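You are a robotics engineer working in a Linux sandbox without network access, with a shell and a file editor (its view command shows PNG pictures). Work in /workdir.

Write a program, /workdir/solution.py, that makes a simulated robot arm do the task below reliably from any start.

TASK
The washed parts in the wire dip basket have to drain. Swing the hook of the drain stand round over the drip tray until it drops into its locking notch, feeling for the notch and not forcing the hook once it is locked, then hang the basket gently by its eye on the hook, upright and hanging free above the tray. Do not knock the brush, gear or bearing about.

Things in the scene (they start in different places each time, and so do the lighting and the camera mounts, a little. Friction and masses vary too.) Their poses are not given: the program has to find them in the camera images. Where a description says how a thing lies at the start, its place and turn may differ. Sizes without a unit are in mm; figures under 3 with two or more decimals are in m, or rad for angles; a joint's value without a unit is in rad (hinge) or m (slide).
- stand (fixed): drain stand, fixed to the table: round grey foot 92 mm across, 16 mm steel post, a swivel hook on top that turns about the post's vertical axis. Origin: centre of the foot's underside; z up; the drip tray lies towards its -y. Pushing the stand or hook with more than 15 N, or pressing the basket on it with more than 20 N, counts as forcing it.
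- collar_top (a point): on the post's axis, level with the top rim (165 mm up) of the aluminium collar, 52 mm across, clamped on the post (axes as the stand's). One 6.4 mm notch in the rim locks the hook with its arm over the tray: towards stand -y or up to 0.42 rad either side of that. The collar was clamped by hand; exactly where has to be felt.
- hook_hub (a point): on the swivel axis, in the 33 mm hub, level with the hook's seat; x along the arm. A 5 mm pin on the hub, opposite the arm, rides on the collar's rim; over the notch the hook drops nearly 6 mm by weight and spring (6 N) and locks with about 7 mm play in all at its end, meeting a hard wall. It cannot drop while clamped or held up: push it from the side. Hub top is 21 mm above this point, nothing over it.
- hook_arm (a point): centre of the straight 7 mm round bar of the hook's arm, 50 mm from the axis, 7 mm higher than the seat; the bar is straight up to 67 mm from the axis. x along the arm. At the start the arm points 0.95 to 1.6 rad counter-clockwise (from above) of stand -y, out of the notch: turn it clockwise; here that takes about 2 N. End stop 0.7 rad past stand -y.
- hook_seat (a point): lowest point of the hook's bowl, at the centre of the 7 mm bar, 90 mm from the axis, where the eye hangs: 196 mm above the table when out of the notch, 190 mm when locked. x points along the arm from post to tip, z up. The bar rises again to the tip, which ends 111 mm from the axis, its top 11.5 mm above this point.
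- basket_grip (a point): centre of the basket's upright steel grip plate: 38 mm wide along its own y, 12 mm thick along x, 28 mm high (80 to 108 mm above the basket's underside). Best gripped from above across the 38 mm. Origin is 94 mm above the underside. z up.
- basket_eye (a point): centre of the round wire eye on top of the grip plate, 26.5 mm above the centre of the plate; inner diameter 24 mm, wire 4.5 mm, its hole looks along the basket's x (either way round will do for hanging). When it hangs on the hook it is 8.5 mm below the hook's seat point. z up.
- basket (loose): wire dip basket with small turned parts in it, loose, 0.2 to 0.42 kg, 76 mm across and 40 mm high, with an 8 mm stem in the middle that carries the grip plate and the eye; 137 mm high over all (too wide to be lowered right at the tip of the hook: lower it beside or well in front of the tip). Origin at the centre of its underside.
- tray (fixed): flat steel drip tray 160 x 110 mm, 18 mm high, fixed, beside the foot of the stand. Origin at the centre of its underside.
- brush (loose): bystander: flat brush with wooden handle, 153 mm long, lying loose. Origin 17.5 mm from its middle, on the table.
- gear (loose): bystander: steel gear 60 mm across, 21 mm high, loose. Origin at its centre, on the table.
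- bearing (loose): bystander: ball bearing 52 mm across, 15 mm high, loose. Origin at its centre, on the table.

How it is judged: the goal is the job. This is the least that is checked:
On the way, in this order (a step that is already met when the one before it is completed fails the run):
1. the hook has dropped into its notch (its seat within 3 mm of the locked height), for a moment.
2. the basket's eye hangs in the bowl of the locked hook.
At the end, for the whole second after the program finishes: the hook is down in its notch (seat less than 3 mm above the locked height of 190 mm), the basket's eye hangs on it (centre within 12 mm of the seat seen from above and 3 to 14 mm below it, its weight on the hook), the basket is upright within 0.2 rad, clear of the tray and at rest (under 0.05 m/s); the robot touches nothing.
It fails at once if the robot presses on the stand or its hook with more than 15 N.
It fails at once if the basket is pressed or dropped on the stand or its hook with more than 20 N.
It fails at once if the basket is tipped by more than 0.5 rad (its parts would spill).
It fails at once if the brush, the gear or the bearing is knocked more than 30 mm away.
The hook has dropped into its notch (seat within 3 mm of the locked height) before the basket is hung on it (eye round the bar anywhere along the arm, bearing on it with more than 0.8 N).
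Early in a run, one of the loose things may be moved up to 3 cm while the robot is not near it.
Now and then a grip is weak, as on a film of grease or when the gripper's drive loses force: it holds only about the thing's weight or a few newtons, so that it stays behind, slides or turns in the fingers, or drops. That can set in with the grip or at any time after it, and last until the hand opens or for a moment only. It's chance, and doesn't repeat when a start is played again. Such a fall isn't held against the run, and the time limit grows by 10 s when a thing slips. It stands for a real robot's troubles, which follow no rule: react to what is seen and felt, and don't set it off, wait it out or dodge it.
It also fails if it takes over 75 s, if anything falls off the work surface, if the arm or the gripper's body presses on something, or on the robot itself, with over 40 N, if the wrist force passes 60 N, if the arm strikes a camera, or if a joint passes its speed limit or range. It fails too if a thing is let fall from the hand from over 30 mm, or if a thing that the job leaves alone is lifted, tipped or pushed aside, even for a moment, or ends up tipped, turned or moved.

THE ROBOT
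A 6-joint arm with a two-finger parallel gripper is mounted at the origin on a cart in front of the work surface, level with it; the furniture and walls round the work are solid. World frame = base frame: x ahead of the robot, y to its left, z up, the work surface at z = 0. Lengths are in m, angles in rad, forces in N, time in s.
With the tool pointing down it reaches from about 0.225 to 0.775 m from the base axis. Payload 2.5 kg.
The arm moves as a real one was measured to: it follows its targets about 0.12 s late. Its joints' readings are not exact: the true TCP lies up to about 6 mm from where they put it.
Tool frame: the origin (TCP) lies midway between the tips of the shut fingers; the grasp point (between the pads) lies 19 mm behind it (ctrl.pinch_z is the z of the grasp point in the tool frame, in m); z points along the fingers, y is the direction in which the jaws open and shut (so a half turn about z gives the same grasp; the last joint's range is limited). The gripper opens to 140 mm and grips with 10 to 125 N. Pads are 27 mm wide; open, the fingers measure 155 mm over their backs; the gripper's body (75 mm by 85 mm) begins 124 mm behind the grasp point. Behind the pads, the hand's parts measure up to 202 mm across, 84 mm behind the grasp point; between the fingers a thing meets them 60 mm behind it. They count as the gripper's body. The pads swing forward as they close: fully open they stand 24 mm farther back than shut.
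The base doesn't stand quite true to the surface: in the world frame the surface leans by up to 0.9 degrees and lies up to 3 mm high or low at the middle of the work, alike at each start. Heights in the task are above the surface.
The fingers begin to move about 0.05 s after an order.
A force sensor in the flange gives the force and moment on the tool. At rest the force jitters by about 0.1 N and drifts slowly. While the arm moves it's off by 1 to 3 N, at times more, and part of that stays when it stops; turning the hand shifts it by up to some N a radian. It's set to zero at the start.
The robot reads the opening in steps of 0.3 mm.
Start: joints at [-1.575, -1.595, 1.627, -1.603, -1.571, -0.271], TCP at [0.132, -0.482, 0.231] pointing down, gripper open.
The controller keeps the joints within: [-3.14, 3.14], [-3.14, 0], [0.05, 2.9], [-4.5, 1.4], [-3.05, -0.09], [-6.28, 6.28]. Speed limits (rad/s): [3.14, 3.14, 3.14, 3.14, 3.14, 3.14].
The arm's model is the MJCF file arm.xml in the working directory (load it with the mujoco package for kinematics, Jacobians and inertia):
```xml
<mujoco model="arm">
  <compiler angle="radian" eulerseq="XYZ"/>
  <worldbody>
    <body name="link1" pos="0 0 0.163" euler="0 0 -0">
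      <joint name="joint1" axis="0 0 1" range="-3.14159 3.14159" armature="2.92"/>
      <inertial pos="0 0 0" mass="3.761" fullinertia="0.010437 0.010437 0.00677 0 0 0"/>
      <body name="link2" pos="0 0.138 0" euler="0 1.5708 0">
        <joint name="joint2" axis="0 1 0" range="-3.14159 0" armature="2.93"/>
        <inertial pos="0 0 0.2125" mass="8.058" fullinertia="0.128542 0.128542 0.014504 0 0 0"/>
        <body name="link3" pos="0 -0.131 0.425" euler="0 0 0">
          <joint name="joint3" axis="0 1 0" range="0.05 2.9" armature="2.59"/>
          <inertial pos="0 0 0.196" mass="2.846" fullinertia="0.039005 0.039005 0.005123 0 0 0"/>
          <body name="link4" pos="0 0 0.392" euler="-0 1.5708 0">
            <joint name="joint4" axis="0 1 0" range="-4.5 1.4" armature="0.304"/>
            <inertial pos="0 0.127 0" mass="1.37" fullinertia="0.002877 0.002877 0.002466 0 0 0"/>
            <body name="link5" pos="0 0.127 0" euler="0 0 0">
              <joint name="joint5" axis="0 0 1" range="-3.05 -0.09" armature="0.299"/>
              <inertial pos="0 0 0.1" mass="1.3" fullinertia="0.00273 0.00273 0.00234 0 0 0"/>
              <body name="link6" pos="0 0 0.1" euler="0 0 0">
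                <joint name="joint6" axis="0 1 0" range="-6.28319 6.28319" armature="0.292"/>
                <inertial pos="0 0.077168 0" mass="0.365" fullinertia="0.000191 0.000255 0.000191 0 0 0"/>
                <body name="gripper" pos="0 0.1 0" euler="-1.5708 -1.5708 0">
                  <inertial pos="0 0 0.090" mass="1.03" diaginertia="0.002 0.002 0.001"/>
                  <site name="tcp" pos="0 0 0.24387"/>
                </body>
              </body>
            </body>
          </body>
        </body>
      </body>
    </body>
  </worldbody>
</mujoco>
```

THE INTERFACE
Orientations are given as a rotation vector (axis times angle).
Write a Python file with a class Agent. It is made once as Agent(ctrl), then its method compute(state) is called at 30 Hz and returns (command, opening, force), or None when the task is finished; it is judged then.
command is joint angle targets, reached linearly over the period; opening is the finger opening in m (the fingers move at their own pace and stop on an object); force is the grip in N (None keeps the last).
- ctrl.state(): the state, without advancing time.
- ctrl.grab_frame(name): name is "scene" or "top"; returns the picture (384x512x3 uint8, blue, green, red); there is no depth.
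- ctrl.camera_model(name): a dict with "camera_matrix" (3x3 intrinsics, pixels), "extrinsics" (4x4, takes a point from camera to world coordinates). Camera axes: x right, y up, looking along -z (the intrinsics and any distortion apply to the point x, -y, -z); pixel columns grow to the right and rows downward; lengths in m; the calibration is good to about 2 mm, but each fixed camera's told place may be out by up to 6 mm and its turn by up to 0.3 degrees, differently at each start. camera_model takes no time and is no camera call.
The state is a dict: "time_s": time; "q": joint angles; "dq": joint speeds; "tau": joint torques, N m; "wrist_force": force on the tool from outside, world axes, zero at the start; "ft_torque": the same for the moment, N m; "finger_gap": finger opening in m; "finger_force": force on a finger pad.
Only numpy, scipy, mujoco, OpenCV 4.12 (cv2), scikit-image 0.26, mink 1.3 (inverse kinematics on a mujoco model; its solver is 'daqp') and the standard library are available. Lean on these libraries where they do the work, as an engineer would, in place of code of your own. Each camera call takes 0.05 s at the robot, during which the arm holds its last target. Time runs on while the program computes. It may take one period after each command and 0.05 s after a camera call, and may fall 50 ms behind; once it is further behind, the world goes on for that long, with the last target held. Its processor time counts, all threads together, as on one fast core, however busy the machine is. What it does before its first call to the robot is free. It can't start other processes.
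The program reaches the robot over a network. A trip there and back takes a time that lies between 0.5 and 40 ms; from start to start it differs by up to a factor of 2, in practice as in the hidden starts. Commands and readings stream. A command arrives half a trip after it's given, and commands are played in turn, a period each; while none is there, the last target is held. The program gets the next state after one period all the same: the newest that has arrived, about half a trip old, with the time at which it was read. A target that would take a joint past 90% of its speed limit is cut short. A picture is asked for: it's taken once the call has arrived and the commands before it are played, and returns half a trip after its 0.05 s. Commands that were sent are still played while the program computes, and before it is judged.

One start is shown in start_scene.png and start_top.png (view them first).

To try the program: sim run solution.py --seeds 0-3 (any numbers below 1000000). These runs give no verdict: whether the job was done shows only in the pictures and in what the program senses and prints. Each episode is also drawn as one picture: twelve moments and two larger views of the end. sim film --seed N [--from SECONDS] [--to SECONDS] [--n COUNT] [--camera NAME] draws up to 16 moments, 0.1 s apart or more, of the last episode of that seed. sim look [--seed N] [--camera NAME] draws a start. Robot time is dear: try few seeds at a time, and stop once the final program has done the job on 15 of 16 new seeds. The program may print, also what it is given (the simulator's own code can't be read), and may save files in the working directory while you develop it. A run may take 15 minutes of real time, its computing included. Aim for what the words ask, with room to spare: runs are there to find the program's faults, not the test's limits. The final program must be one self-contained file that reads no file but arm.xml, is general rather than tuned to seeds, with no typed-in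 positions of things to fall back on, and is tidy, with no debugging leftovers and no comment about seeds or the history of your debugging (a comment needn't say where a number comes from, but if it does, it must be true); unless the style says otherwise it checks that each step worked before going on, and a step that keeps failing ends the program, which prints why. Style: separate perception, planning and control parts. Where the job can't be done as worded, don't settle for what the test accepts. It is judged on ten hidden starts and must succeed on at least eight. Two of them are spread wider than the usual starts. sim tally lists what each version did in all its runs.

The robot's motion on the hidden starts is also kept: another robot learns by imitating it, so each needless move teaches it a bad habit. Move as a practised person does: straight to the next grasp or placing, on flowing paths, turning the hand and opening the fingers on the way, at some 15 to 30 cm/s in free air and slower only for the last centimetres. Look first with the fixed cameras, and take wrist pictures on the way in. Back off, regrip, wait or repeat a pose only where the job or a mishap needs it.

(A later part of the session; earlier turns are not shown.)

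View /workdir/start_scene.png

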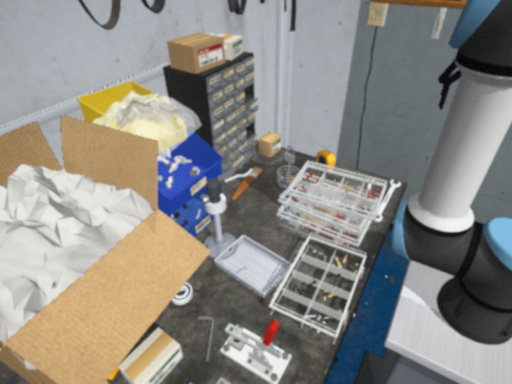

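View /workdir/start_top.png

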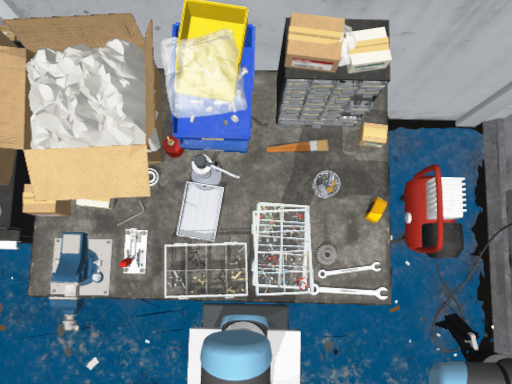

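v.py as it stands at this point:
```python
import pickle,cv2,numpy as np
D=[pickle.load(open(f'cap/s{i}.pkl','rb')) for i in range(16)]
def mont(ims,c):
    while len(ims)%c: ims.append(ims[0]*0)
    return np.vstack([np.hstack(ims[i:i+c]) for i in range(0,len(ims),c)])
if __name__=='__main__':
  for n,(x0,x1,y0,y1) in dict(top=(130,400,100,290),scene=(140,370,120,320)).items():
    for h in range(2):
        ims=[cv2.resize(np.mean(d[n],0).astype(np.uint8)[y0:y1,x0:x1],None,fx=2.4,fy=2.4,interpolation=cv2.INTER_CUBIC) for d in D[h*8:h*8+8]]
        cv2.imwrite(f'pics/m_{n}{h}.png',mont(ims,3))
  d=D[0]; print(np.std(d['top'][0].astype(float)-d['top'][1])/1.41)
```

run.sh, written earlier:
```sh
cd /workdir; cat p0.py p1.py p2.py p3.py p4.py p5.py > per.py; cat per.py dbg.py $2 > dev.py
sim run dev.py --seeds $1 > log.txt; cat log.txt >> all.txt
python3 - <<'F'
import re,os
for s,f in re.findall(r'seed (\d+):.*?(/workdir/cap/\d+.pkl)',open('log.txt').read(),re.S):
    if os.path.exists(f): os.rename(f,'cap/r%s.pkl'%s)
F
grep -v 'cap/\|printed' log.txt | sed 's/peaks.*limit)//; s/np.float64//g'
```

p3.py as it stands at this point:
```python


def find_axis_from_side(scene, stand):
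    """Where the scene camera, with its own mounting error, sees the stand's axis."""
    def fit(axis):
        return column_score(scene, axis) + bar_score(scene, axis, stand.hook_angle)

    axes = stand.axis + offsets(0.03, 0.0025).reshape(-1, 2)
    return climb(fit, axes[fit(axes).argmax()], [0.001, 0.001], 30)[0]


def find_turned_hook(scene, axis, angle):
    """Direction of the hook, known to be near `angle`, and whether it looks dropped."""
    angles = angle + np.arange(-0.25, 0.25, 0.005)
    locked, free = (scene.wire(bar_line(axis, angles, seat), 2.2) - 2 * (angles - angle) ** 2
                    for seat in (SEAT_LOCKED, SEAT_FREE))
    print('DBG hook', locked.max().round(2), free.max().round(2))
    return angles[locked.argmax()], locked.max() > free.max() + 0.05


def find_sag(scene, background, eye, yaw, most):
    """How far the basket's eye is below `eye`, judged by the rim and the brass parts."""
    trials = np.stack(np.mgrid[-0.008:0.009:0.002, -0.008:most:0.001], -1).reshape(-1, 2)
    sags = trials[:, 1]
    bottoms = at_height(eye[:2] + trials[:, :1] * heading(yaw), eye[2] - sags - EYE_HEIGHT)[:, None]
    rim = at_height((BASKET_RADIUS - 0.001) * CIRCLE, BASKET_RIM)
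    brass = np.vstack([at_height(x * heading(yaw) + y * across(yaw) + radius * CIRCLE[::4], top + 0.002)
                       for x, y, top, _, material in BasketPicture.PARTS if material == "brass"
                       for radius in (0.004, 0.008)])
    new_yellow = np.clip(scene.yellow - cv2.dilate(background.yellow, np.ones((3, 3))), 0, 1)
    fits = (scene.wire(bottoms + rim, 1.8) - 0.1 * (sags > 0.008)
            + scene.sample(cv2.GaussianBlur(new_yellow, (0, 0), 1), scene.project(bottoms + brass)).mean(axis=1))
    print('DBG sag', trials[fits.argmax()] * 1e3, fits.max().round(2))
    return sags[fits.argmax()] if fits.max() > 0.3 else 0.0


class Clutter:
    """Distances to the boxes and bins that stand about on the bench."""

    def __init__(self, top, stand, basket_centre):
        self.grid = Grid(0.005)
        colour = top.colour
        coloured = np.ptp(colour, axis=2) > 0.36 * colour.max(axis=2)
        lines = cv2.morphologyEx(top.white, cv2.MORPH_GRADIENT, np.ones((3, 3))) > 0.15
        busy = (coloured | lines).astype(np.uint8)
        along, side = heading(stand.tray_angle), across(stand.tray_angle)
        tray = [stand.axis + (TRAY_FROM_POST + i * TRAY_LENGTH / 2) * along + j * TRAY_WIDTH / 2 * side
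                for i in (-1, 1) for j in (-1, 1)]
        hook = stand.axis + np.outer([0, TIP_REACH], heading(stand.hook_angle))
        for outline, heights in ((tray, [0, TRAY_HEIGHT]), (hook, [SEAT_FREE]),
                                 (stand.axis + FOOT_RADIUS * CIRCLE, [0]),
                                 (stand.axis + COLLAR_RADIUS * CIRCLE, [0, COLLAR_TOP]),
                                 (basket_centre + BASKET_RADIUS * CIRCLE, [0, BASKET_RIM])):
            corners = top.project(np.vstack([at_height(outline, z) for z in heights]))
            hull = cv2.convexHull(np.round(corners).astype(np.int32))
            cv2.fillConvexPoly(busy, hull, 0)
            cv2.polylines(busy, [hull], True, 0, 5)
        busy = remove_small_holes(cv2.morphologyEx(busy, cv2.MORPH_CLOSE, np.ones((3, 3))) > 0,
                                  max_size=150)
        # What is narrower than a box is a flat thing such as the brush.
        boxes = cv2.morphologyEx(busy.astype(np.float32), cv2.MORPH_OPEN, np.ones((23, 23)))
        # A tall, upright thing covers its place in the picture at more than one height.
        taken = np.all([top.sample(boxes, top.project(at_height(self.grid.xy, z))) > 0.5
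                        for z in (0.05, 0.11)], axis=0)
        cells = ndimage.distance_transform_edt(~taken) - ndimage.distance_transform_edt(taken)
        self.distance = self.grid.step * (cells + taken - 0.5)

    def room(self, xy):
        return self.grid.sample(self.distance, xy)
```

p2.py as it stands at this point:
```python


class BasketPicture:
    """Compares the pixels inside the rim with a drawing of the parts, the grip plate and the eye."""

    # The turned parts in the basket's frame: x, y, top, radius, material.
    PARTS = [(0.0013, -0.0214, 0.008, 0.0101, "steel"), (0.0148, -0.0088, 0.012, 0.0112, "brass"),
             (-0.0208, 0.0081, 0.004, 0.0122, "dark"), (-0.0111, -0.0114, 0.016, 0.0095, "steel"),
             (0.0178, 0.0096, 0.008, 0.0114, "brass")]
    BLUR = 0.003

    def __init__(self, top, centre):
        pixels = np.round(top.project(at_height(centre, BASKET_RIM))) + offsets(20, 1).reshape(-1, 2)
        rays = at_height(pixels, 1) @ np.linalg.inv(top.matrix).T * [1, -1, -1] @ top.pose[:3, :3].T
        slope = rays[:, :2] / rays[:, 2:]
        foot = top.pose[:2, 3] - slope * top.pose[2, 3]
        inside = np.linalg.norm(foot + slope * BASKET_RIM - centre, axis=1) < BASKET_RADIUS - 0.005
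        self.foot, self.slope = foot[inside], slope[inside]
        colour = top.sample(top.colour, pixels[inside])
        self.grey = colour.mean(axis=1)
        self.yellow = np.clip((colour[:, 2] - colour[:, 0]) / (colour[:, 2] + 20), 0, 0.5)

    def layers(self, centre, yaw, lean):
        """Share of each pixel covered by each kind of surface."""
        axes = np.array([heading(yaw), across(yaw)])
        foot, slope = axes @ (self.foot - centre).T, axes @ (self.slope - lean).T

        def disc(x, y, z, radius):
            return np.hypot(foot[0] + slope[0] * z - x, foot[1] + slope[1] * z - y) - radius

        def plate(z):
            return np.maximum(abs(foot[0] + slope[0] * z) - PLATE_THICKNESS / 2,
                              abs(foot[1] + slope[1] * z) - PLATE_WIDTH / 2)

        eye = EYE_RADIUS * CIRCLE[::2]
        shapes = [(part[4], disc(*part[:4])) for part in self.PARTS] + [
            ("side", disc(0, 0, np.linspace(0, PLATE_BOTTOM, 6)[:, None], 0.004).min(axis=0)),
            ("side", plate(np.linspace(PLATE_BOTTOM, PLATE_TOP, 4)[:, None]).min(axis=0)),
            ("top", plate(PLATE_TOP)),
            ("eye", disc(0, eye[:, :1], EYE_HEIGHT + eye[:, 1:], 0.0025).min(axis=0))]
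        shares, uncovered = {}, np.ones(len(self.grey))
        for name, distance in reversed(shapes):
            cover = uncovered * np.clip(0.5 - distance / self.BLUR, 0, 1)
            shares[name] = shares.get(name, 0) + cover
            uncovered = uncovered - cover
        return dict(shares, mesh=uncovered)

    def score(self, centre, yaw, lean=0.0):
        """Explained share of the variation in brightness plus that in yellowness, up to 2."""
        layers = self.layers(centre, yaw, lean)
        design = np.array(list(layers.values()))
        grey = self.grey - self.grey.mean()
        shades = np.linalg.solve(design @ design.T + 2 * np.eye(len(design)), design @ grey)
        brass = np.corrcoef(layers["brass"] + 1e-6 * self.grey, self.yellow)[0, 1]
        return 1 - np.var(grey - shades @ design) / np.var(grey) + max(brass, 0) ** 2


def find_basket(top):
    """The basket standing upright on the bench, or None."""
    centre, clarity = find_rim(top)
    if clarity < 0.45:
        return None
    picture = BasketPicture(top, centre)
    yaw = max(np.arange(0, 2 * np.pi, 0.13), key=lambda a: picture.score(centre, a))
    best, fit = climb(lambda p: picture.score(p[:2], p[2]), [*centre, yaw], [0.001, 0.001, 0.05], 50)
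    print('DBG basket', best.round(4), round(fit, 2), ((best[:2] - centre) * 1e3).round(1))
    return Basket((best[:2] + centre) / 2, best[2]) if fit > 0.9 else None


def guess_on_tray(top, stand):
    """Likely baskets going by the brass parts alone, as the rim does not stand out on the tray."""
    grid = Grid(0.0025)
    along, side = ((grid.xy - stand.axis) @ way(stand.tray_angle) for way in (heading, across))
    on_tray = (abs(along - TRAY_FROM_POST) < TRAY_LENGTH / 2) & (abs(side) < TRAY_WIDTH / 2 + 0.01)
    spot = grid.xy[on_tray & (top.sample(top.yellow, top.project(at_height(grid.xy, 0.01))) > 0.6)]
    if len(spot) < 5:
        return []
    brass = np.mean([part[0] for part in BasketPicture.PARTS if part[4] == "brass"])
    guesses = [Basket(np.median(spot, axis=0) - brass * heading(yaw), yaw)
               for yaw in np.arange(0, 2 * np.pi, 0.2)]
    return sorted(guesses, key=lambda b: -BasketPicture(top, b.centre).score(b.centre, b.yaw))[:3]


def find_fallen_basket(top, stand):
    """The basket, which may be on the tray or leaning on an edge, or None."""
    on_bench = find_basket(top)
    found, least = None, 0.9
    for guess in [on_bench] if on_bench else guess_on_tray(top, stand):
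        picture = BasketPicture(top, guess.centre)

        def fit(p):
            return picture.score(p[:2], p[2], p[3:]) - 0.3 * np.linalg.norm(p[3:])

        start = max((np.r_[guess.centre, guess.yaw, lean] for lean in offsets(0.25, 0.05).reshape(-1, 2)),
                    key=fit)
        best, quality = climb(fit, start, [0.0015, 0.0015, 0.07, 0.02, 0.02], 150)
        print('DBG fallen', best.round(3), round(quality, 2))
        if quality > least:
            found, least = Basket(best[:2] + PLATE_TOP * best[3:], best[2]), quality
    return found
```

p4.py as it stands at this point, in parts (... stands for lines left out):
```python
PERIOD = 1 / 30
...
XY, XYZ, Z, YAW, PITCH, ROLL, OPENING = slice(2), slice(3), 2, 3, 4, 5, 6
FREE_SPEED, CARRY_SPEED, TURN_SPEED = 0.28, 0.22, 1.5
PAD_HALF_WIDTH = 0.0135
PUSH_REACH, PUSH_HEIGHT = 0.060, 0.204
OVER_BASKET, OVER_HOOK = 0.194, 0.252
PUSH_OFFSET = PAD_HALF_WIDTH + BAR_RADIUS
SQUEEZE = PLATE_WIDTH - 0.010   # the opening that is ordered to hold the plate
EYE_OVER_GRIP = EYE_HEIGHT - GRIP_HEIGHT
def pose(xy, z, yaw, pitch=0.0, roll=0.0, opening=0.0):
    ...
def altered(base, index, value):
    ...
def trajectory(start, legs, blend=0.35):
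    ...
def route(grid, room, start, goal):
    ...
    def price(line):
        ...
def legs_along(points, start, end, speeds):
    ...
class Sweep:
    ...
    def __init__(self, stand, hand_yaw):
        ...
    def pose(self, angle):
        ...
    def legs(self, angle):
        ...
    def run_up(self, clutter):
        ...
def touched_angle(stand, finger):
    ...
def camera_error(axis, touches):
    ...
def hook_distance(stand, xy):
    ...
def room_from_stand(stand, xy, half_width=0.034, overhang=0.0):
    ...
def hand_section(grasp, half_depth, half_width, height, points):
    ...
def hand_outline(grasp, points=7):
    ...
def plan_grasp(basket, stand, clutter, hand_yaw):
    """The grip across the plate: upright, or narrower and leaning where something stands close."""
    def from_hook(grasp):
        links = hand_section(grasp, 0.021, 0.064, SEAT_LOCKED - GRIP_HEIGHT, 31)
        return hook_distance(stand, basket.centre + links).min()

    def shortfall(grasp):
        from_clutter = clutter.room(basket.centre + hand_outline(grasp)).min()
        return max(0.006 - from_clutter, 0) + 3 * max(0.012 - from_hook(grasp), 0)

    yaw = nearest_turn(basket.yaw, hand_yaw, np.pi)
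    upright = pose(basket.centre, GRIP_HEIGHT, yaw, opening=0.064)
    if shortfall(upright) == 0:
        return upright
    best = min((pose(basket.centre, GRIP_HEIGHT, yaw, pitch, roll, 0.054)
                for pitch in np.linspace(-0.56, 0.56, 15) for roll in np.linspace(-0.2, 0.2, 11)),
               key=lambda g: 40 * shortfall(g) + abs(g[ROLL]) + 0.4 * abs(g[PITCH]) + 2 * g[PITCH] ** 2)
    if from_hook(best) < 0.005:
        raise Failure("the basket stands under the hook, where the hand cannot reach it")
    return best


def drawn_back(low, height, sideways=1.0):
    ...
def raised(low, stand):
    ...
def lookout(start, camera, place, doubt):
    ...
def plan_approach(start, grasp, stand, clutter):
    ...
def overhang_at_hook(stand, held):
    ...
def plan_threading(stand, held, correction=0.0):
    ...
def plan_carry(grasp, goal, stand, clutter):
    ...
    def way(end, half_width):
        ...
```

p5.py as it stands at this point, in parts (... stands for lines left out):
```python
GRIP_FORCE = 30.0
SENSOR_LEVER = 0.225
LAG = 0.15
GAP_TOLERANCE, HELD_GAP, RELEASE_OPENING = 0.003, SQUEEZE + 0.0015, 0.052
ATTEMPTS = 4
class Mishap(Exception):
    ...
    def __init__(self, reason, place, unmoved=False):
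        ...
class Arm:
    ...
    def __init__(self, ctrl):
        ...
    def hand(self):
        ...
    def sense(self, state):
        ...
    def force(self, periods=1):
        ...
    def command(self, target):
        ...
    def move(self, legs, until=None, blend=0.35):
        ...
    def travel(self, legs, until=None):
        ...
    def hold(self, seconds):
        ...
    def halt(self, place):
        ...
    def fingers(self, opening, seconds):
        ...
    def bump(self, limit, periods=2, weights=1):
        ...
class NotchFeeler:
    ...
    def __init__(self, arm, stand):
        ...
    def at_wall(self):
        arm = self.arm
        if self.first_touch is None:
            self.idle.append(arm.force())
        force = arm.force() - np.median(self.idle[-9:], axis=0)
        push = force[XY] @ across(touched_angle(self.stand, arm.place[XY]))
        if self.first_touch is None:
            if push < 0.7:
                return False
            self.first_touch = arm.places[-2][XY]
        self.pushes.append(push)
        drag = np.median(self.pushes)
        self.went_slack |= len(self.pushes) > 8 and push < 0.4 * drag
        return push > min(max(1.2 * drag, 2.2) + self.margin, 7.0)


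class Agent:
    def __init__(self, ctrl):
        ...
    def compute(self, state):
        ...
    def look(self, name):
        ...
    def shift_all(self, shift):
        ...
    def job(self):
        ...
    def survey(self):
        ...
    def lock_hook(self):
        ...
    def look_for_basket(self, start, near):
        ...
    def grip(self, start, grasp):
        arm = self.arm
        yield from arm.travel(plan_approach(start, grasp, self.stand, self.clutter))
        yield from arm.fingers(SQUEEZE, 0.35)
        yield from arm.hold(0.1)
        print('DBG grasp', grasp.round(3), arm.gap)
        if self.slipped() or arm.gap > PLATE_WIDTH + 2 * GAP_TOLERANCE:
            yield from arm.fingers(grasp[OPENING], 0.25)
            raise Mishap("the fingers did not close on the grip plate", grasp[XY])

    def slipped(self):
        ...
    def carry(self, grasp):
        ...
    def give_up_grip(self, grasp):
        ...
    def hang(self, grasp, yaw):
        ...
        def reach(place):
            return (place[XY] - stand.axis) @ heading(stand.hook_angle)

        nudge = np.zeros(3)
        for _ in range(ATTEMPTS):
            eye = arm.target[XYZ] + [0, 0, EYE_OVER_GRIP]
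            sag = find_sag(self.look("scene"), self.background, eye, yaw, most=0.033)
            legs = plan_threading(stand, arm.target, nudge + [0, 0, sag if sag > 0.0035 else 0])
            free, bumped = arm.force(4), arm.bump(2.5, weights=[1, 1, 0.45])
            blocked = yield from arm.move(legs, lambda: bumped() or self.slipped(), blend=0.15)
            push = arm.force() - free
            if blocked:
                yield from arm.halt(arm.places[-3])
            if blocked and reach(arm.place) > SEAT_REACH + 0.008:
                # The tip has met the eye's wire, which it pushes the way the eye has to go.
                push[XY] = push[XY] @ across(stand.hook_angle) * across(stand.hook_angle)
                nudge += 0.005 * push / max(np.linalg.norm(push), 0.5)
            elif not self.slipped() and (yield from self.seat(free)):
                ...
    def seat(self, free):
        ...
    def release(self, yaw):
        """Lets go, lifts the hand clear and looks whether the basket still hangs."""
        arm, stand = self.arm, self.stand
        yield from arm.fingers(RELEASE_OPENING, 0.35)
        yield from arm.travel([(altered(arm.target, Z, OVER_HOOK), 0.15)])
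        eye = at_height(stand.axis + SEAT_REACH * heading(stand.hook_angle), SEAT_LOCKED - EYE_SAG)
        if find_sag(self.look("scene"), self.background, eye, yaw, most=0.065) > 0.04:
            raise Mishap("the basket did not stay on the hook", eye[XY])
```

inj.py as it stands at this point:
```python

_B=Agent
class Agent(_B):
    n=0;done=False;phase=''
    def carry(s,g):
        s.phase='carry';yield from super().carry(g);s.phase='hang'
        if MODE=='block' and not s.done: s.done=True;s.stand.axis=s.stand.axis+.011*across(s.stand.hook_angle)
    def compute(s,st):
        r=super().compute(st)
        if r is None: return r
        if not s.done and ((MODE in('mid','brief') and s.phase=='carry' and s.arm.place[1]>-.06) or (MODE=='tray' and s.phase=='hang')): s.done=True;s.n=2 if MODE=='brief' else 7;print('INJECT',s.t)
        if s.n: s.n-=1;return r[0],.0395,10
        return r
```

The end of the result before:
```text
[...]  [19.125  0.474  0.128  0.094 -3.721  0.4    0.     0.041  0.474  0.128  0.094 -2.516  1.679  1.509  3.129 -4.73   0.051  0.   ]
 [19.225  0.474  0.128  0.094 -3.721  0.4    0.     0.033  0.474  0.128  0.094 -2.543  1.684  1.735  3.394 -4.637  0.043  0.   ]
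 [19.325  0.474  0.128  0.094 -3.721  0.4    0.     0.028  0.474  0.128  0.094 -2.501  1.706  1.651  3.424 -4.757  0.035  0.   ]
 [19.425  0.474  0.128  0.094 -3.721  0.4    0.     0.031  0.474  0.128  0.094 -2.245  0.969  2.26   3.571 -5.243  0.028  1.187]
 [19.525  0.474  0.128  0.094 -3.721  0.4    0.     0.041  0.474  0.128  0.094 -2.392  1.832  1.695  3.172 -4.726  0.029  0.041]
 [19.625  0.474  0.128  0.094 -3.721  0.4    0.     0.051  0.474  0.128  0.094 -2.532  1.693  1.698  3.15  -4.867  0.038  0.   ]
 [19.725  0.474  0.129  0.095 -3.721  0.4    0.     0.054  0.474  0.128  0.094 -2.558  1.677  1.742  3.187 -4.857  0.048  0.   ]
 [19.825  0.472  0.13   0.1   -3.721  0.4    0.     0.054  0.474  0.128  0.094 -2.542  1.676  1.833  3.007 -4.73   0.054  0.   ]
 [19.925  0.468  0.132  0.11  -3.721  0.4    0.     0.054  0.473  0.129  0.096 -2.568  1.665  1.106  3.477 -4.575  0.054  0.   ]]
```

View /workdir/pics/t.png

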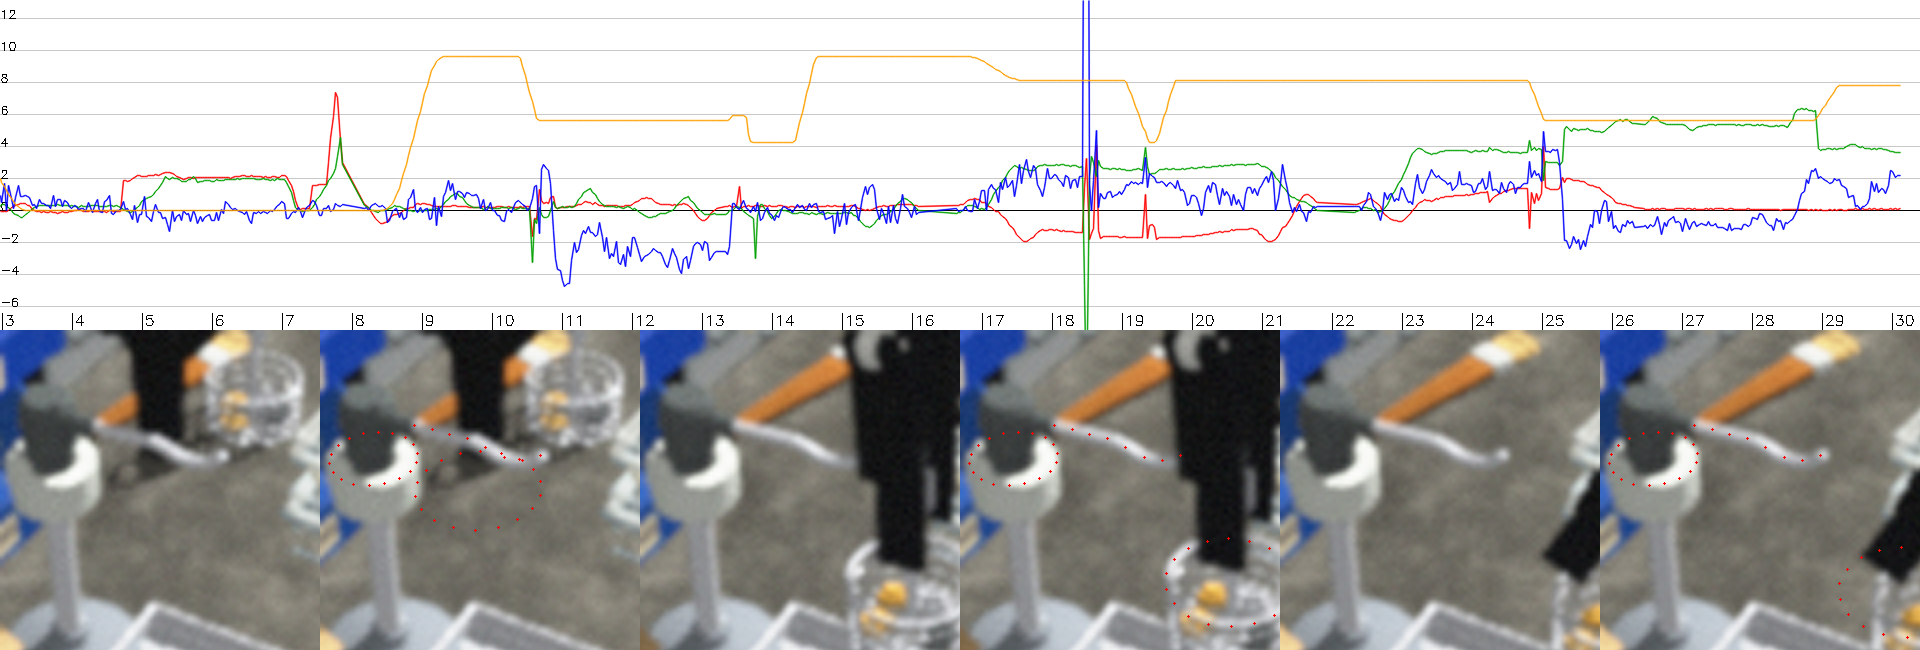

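```bash
cd /workdir; python3 - <<'E'
def rep(s,a,b):
    assert a in s,a
    return s.replace(a,b)
s=open('p3.py').read()
s=rep(s,'> 0.3 else 0.0','> 0.3 else None').replace('judged by the rim and the brass parts.','judged by rim and brass parts; None if not seen.')
open('p3.py','w').write(s)
s=open('p1.py').read()
s=rep(s,"hole looks\n","hole looks\n    fallen: bool = False\n")
open('p1.py','w').write(s)
s=open('p2.py').read()
s=rep(s,'best[3:], best[2]), quality','best[3:], best[2], fallen=True), quality')
open('p2.py','w').write(s)
s=open('p4.py').read()
a=s.index('    upright = pose(');b=s.index('    if from_hook(best)')
s=s[:a]+'''    wide = 0.09 if basket.fallen else 0.064
    upright = pose(basket.centre, GRIP_HEIGHT, yaw, opening=wide)
    if shortfall(upright) == 0:
        return upright
    best = min((pose(basket.centre, GRIP_HEIGHT, yaw, pitch, roll, opening)
                for pitch in np.linspace(-0.56, 0.56, 15) for roll in np.linspace(-0.2, 0.2, 11)
                for opening in (wide, 0.054)), key=cost)
'''+s[b:]
s=rep(s,'''    yaw = nearest_turn(basket.yaw''','''    def cost(grasp):
        lean = abs(grasp[ROLL]) + 0.4 * abs(grasp[PITCH]) + 2 * grasp[PITCH] ** 2
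        return 40 * shortfall(grasp) + lean - grasp[OPENING]

    yaw = nearest_turn(basket.yaw''')
open('p4.py','w').write(s)
s=open('p5.py').read()
s=rep(s,'most=0.033)\n','most=0.033) or 0\n')
s=rep(s,'(yield from self.seat(free)):','(yield from self.seat(free, legs[-1][0])):')
a=s.index('    def seat(');b=s.index('        arm = self.arm\n        level')
s=s[:a]+'''    def seat(self, free, over_seat):
        """Sets the eye down in the bowl; if it lands high, feels whether it goes lower farther in."""
        arm = self.arm
        if not (yield from self.lower(free)):
            return False
        first = arm.target
        if first[Z] < over_seat[Z] - 0.0035:
            return True
        for inward in (0.01, 0.0):
            up = altered(arm.target, Z, max(arm.target[Z], first[Z]) + 0.005)
            aside = altered(up, XY, over_seat[XY] - inward * heading(self.stand.hook_angle))
            yield from arm.move([(up, 0.02), (aside, 0.02)], arm.bump(7.0), blend=0.15)
            landed = yield from self.lower(free)
            if not landed or arm.target[Z] < first[Z] - 0.001:
                break
        return landed

    def lower(self, free):
        """Lowers the eye; True once the hook takes the weight that the hand bore in `free`."""
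'''+s[b:]
s=rep(s,'''        if find_sag(self.look("scene"), self.background, eye, yaw, most=0.065) > 0.04:
''','''        sag = find_sag(self.look("scene"), self.background, eye, yaw, most=0.065)
        if sag is None:
            raise Failure("the basket was let go over the hook but is not to be seen hanging there")
        if sag > 0.04:
''')
open('p5.py','w').write(s)
E
sed -i "s/^    def compute(s,st):/        if MODE=='radial': s.stand.axis=s.stand.axis+.016*heading(s.stand.hook_angle)\n&/; s/+.011\*across/+.015*across/" inj.py
for m in tray:20 radial:4 block:0; do (echo "MODE='${m%:*}'"; cat inj.py) > i.py; echo == $m; bash run.sh ${m#*:} i.py | grep -v 'DBG [sS]tand\|gaps\|DBG hook\|shift\|DBG rim'; done; python3 a.py 20 4 0
```

View /workdir/pics/t.png

```text
== tray:20
seed 20: ran (53.98 s, 1.29 s of it while the program computed)
  : {'wrist_N': 5.27, 'joint_speed': 0.67}
    DBG lock True [0.03 0.07 1.92]
    DBG basket [ 0.607  -0.1648  0.7225] 1.43 [ 0.1 -0.2]
    DBG grasp [ 0.607 -0.165  0.094 -2.419  0.     0.     0.064] 0.0371
    DBG sag [0. 1.] 1.15
    INJECT 13.25
    DBG retry True 0.12624102657631356 [ 0.0352192  -0.30994264  3.0708904 ] [ 5.70500603e-05 -5.02062652e-04  4.97440231e-03]
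    Mishap: the basket slipped in the fingers.
    DBG fallen [ 0.48   0.101  2.667 -0.06   0.242] 1.31
    DBG fallen [ 0.477  0.107  2.955  0.109 -0.008] 1.2
    DBG fallen [ 0.479  0.1    2.638 -0.056  0.249] 1.27
    DBG grasp [ 0.473  0.127  0.094 -3.617  0.4    0.     0.09 ] 0.02862
    Mishap: the fingers did not close on the grip plate.
    DBG fallen [ 0.491  0.151  3.325 -0.178 -0.048] 1.03
    DBG fallen [ 0.491  0.153  3.373 -0.18  -0.091] 0.99
    DBG fallen [ 0.489  0.146  3.148 -0.162  0.043] 0.99
    DBG grasp [ 0.471  0.146  0.094 -2.958  0.48   0.     0.09 ] 0.0371
    DBG sag [-6. -7.] 0.55
    DBG seat False -19.3
    DBG retry False 0.09023906485774676 [ 0.12465424  0.35465382 -0.00486575] [0. 0. 0.]
    DBG sag [-4. -7.] 0.55
    DBG seat False -19.3
    DBG retry False 0.09023906485774676 [0.51264372 0.07468929 0.09082941] [0. 0. 0.]
    DBG sag [-8. -2.] 0.54
    DBG seat False -19.3
    DBG retry False 0.09023906485774676 [0.48476703 0.06526767 0.28564193] [0. 0. 0.]
    DBG sag [-2. -8.] 0.53
    DBG seat False -19.3
    DBG retry False 0.09023906485774676 [0.44447772 0.02567951 0.17676763] [0. 0. 0.]
    Stopped: the eye does not go over the hook.
seed 20 drawn, picture: /workdir/pics/film_91_20.png
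1 run
== radial:4
seed 4: ran (31.81 s, 0.72 s of it while the program computed)
  : {'wrist_N': 5.5, 'joint_speed': 0.39}
    DBG lock True [0.32 0.27 2.03]
    DBG basket [ 0.6309 -0.2315  3.3108] 1.54 [-0.2  0.4]
    DBG grasp [ 0.631 -0.232  0.094 -2.972  0.     0.     0.064] 0.0371
    Mishap: the basket slipped in the fingers.
    DBG basket [ 0.6305 -0.2297  3.3176] 1.55 [-0.1  0.2]
    DBG fallen [ 6.310e-01 -2.300e-01  3.313e+00 -4.000e-03  2.000e-03] 1.55
    DBG grasp [ 0.63  -0.23   0.094 -2.97   0.     0.     0.09 ] 0.0371
    Mishap: the basket slipped in the fingers.
    DBG basket [ 0.6301 -0.2273  3.3311] 1.55 [-0.2  0.2]
    DBG fallen [ 0.63  -0.227  3.33  -0.    -0.   ] 1.56
    DBG grasp [ 0.63  -0.227  0.094 -2.953  0.     0.     0.09 ] 0.0371
    DBG sag [ 2. -3.] 0.9
    DBG seat True -4.7
    DBG seat True -11.0
    DBG sag [-8.  1.] 0.98
    The hook is locked and the basket hangs on it.
seed 4 drawn, picture: /workdir/pics/film_92_4.png
1 run
== block:0
seed 0: ran (22.71 s, 0.37 s of it while the program computed)
  : {'wrist_N': 13.35, 'joint_speed': 0.59}
    DBG lock True [ 0.02 -0.01  2.06]
    DBG basket [ 0.6158 -0.1233  5.3957] 1.44 [ 1.1 -0.8]
    DBG grasp [ 0.615 -0.123  0.094 -0.887  0.     0.     0.064] 0.0371
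    DBG sag [-2. -1.] 0.87
    DBG retry True 0.1096245419194032 [1.50247448e-05 7.88209667e-05 1.15042008e+00] [6.53011235e-08 3.42574716e-07 4.99999999e-03]
    DBG sag [-2. -1.] 0.87
    DBG retry True 0.1093170967112566 [0.02689499 0.14109316 0.95742851] [0.00013897 0.00072902 0.00994467]
    DBG sag [-2. -1.] 0.91
    DBG retry True 0.11122483607655122 [-0.03199653 -0.16785626 -1.39032203] [2.47558376e-05 1.29871028e-04 4.98200913e-03]
    DBG sag [-2. -1.] 0.89
    DBG retry True 0.10930403830219428 [-0.06582888 -0.34534335  1.33818907] [-0.00021313 -0.00111812  0.00981791]
    Stopped: the eye does not go over the hook.
seed 0 drawn, picture: /workdir/pics/film_93_0.png
1 run
```

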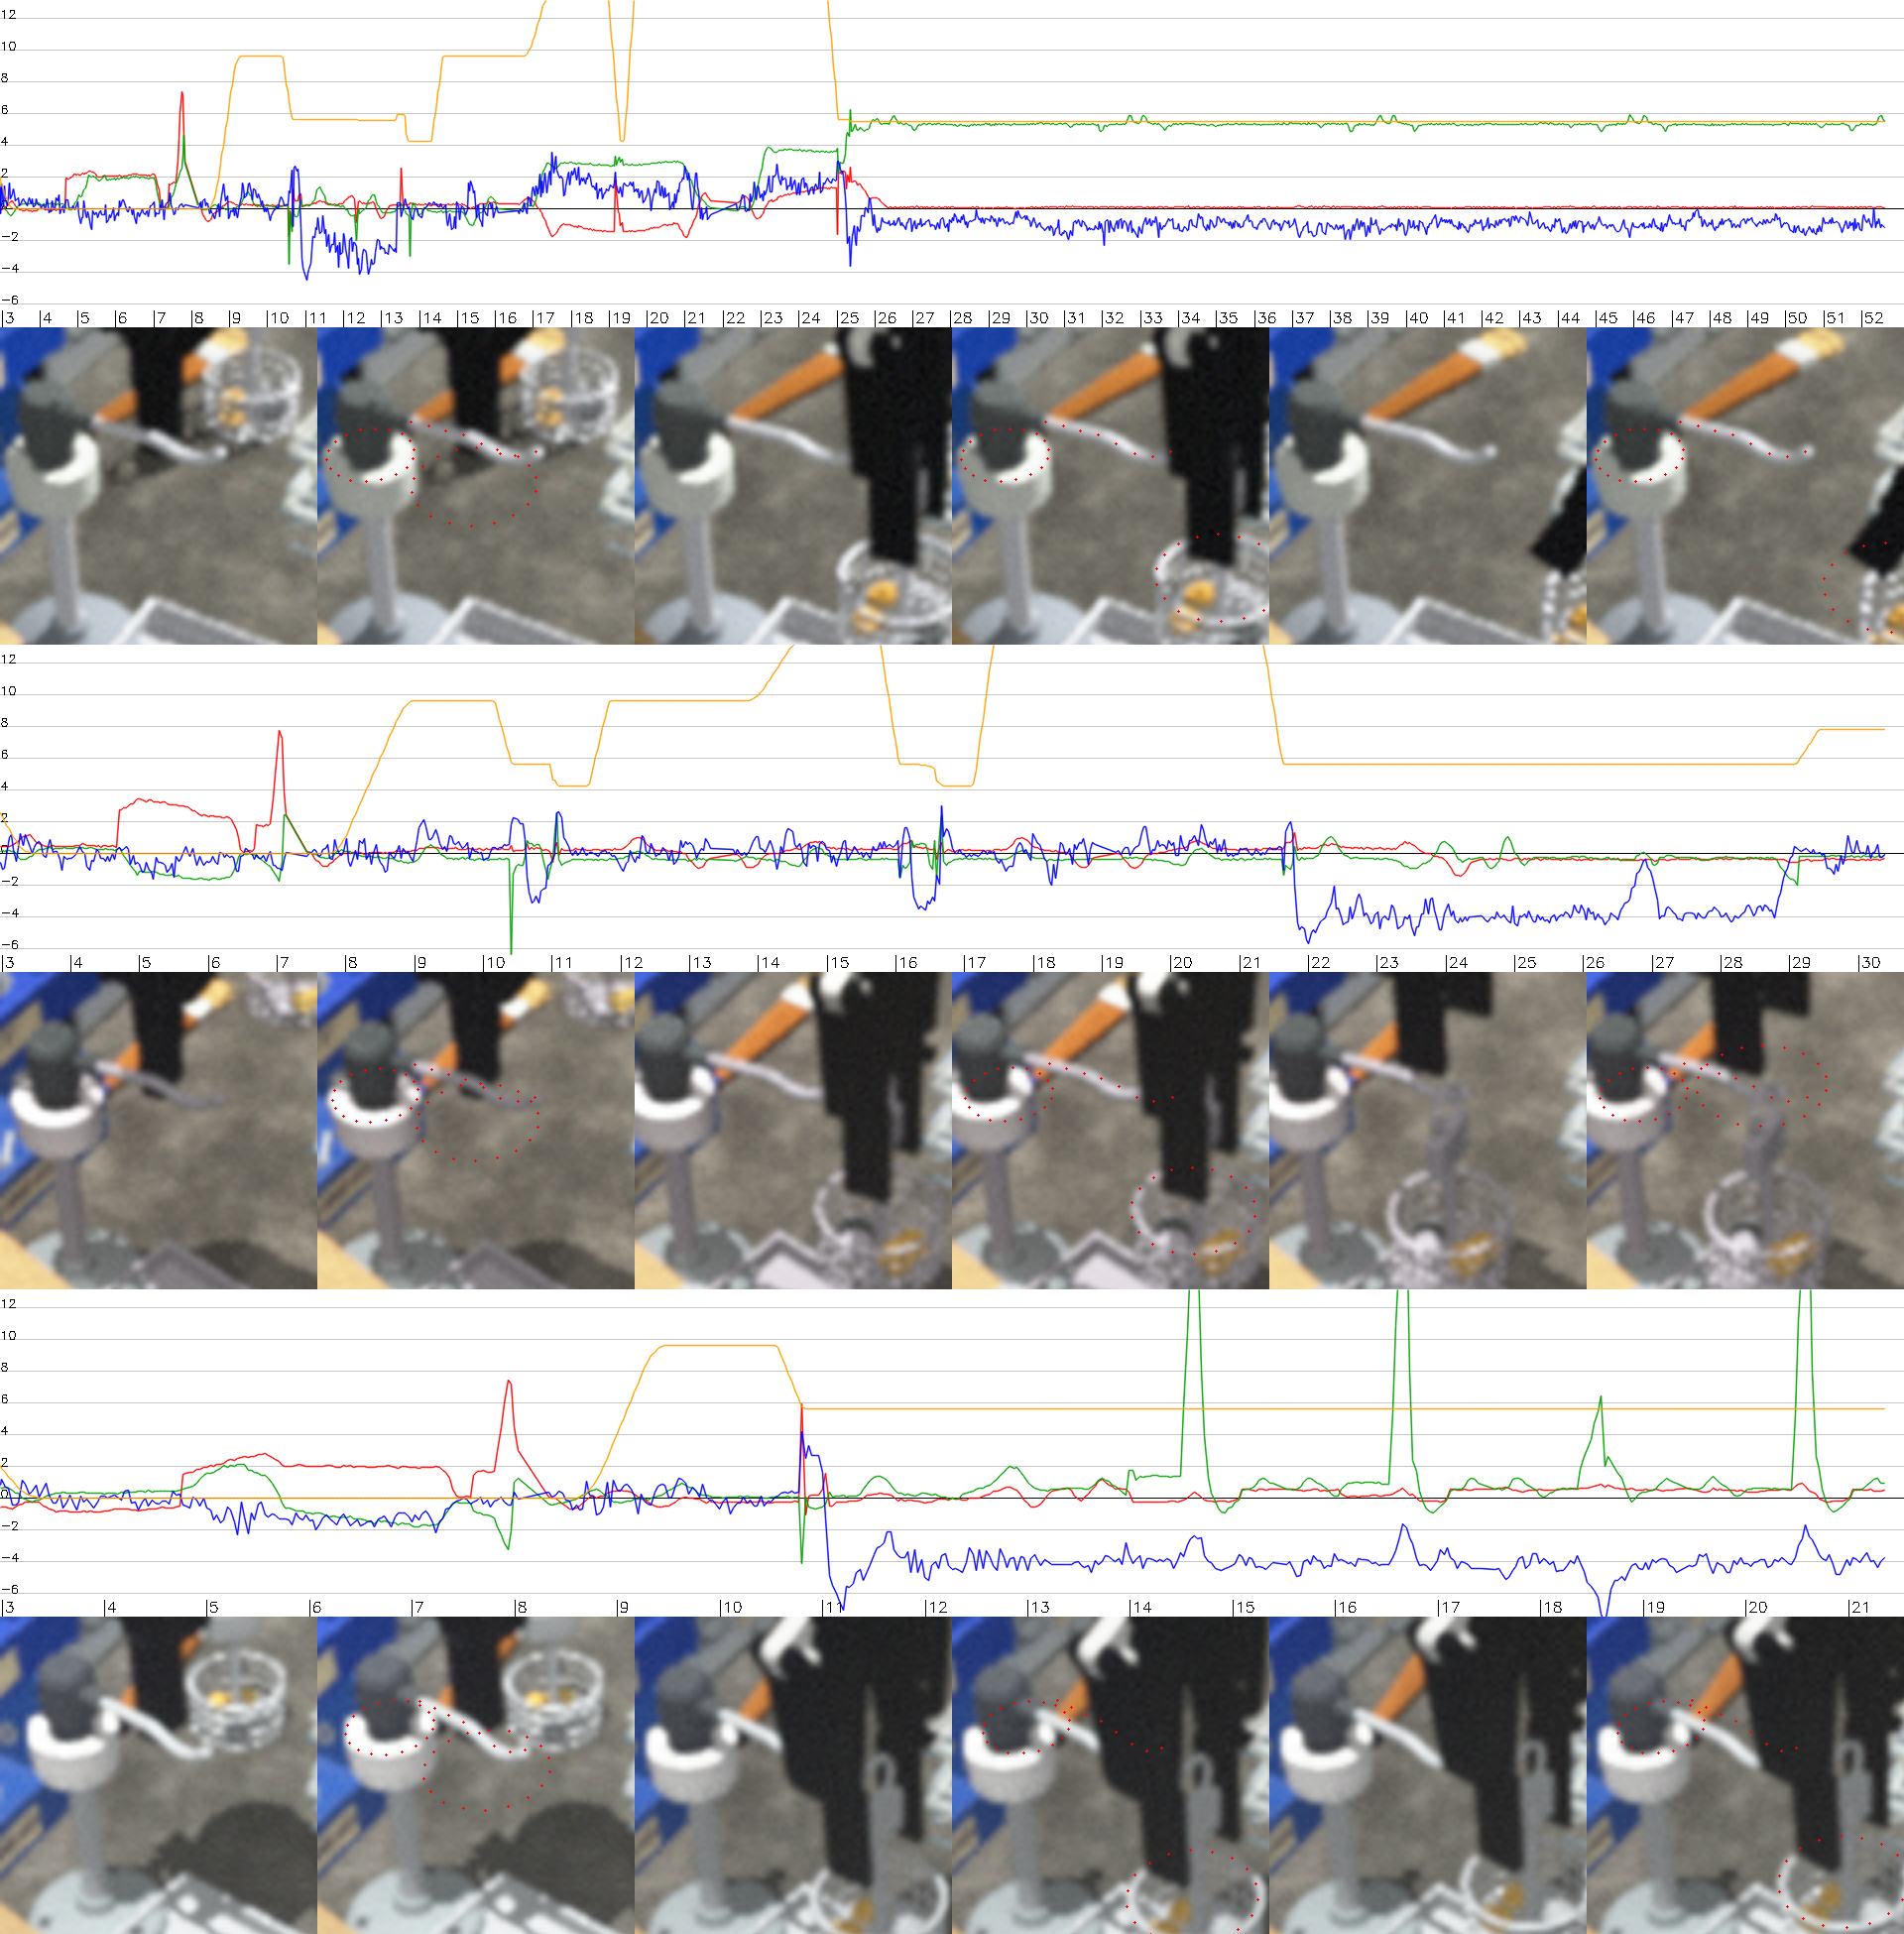

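```bash
cd /workdir; sim film --seed 20 --from 18.6 --to 19.6 --n 4 --camera scene; sim film --seed 20 --from 24.5 --to 26 --n 4 --camera scene; python3 - <<'E'
import glob,os,cv2,pickle,numpy as np
from per import *
from v import mont
o=[]
for f in sorted(glob.glob('pics/part*'),key=os.path.getmtime)[-2:]:
    im=cv2.imread(f)
    for r in(0,450):
        for c in(0,600): o.append(cv2.resize(im[r+210:r+340,c+245:c+375],(480,480),interpolation=cv2.INTER_CUBIC))
L,P,st=pickle.load(open('cap/r20.pkl','rb'))
for p in [p for p in P if p[0]=='top'][2:]:
    v=View(*p[2:5]);b=find_fallen_basket(v,Stand(**st));c=v.project(at_height(b.centre,.05)).round()
    im=cv2.resize(cv2.getRectSubPix(p[2],(61,61),tuple(c)),None,fx=8,fy=8,interpolation=cv2.INTER_CUBIC)[:480,:480].copy();o.append(im.copy())
    Q=np.array([at_height(b.centre+i*.006*heading(b.yaw)+j*.019*across(b.yaw),.108) for i,j in((1,1),(1,-1),(-1,-1),(-1,1))]);cv2.polylines(im,[((v.project(Q)-c+30.5)*8).astype(np.int32)],True,(0,0,255));o.append(im)
cv2.imwrite('pics/t.png',mont(o,4))
E
```

View /workdir/pics/t.png

```text
picture: /workdir/pics/part_2_20.png
picture: /workdir/pics/part_3_20.png
DBG rim [0.35 0.21 0.17]
DBG fallen [ 0.48   0.101  2.667 -0.06   0.242] 1.31
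DBG fallen [ 0.477  0.107  2.955  0.109 -0.008] 1.2
DBG fallen [ 0.479  0.1    2.638 -0.056  0.249] 1.27
DBG rim [0.26 0.21 0.31]
DBG fallen [ 0.491  0.151  3.325 -0.178 -0.048] 1.03
DBG fallen [ 0.491  0.153  3.373 -0.18  -0.091] 0.99
DBG fallen [ 0.489  0.146  3.148 -0.162  0.043] 0.99
```

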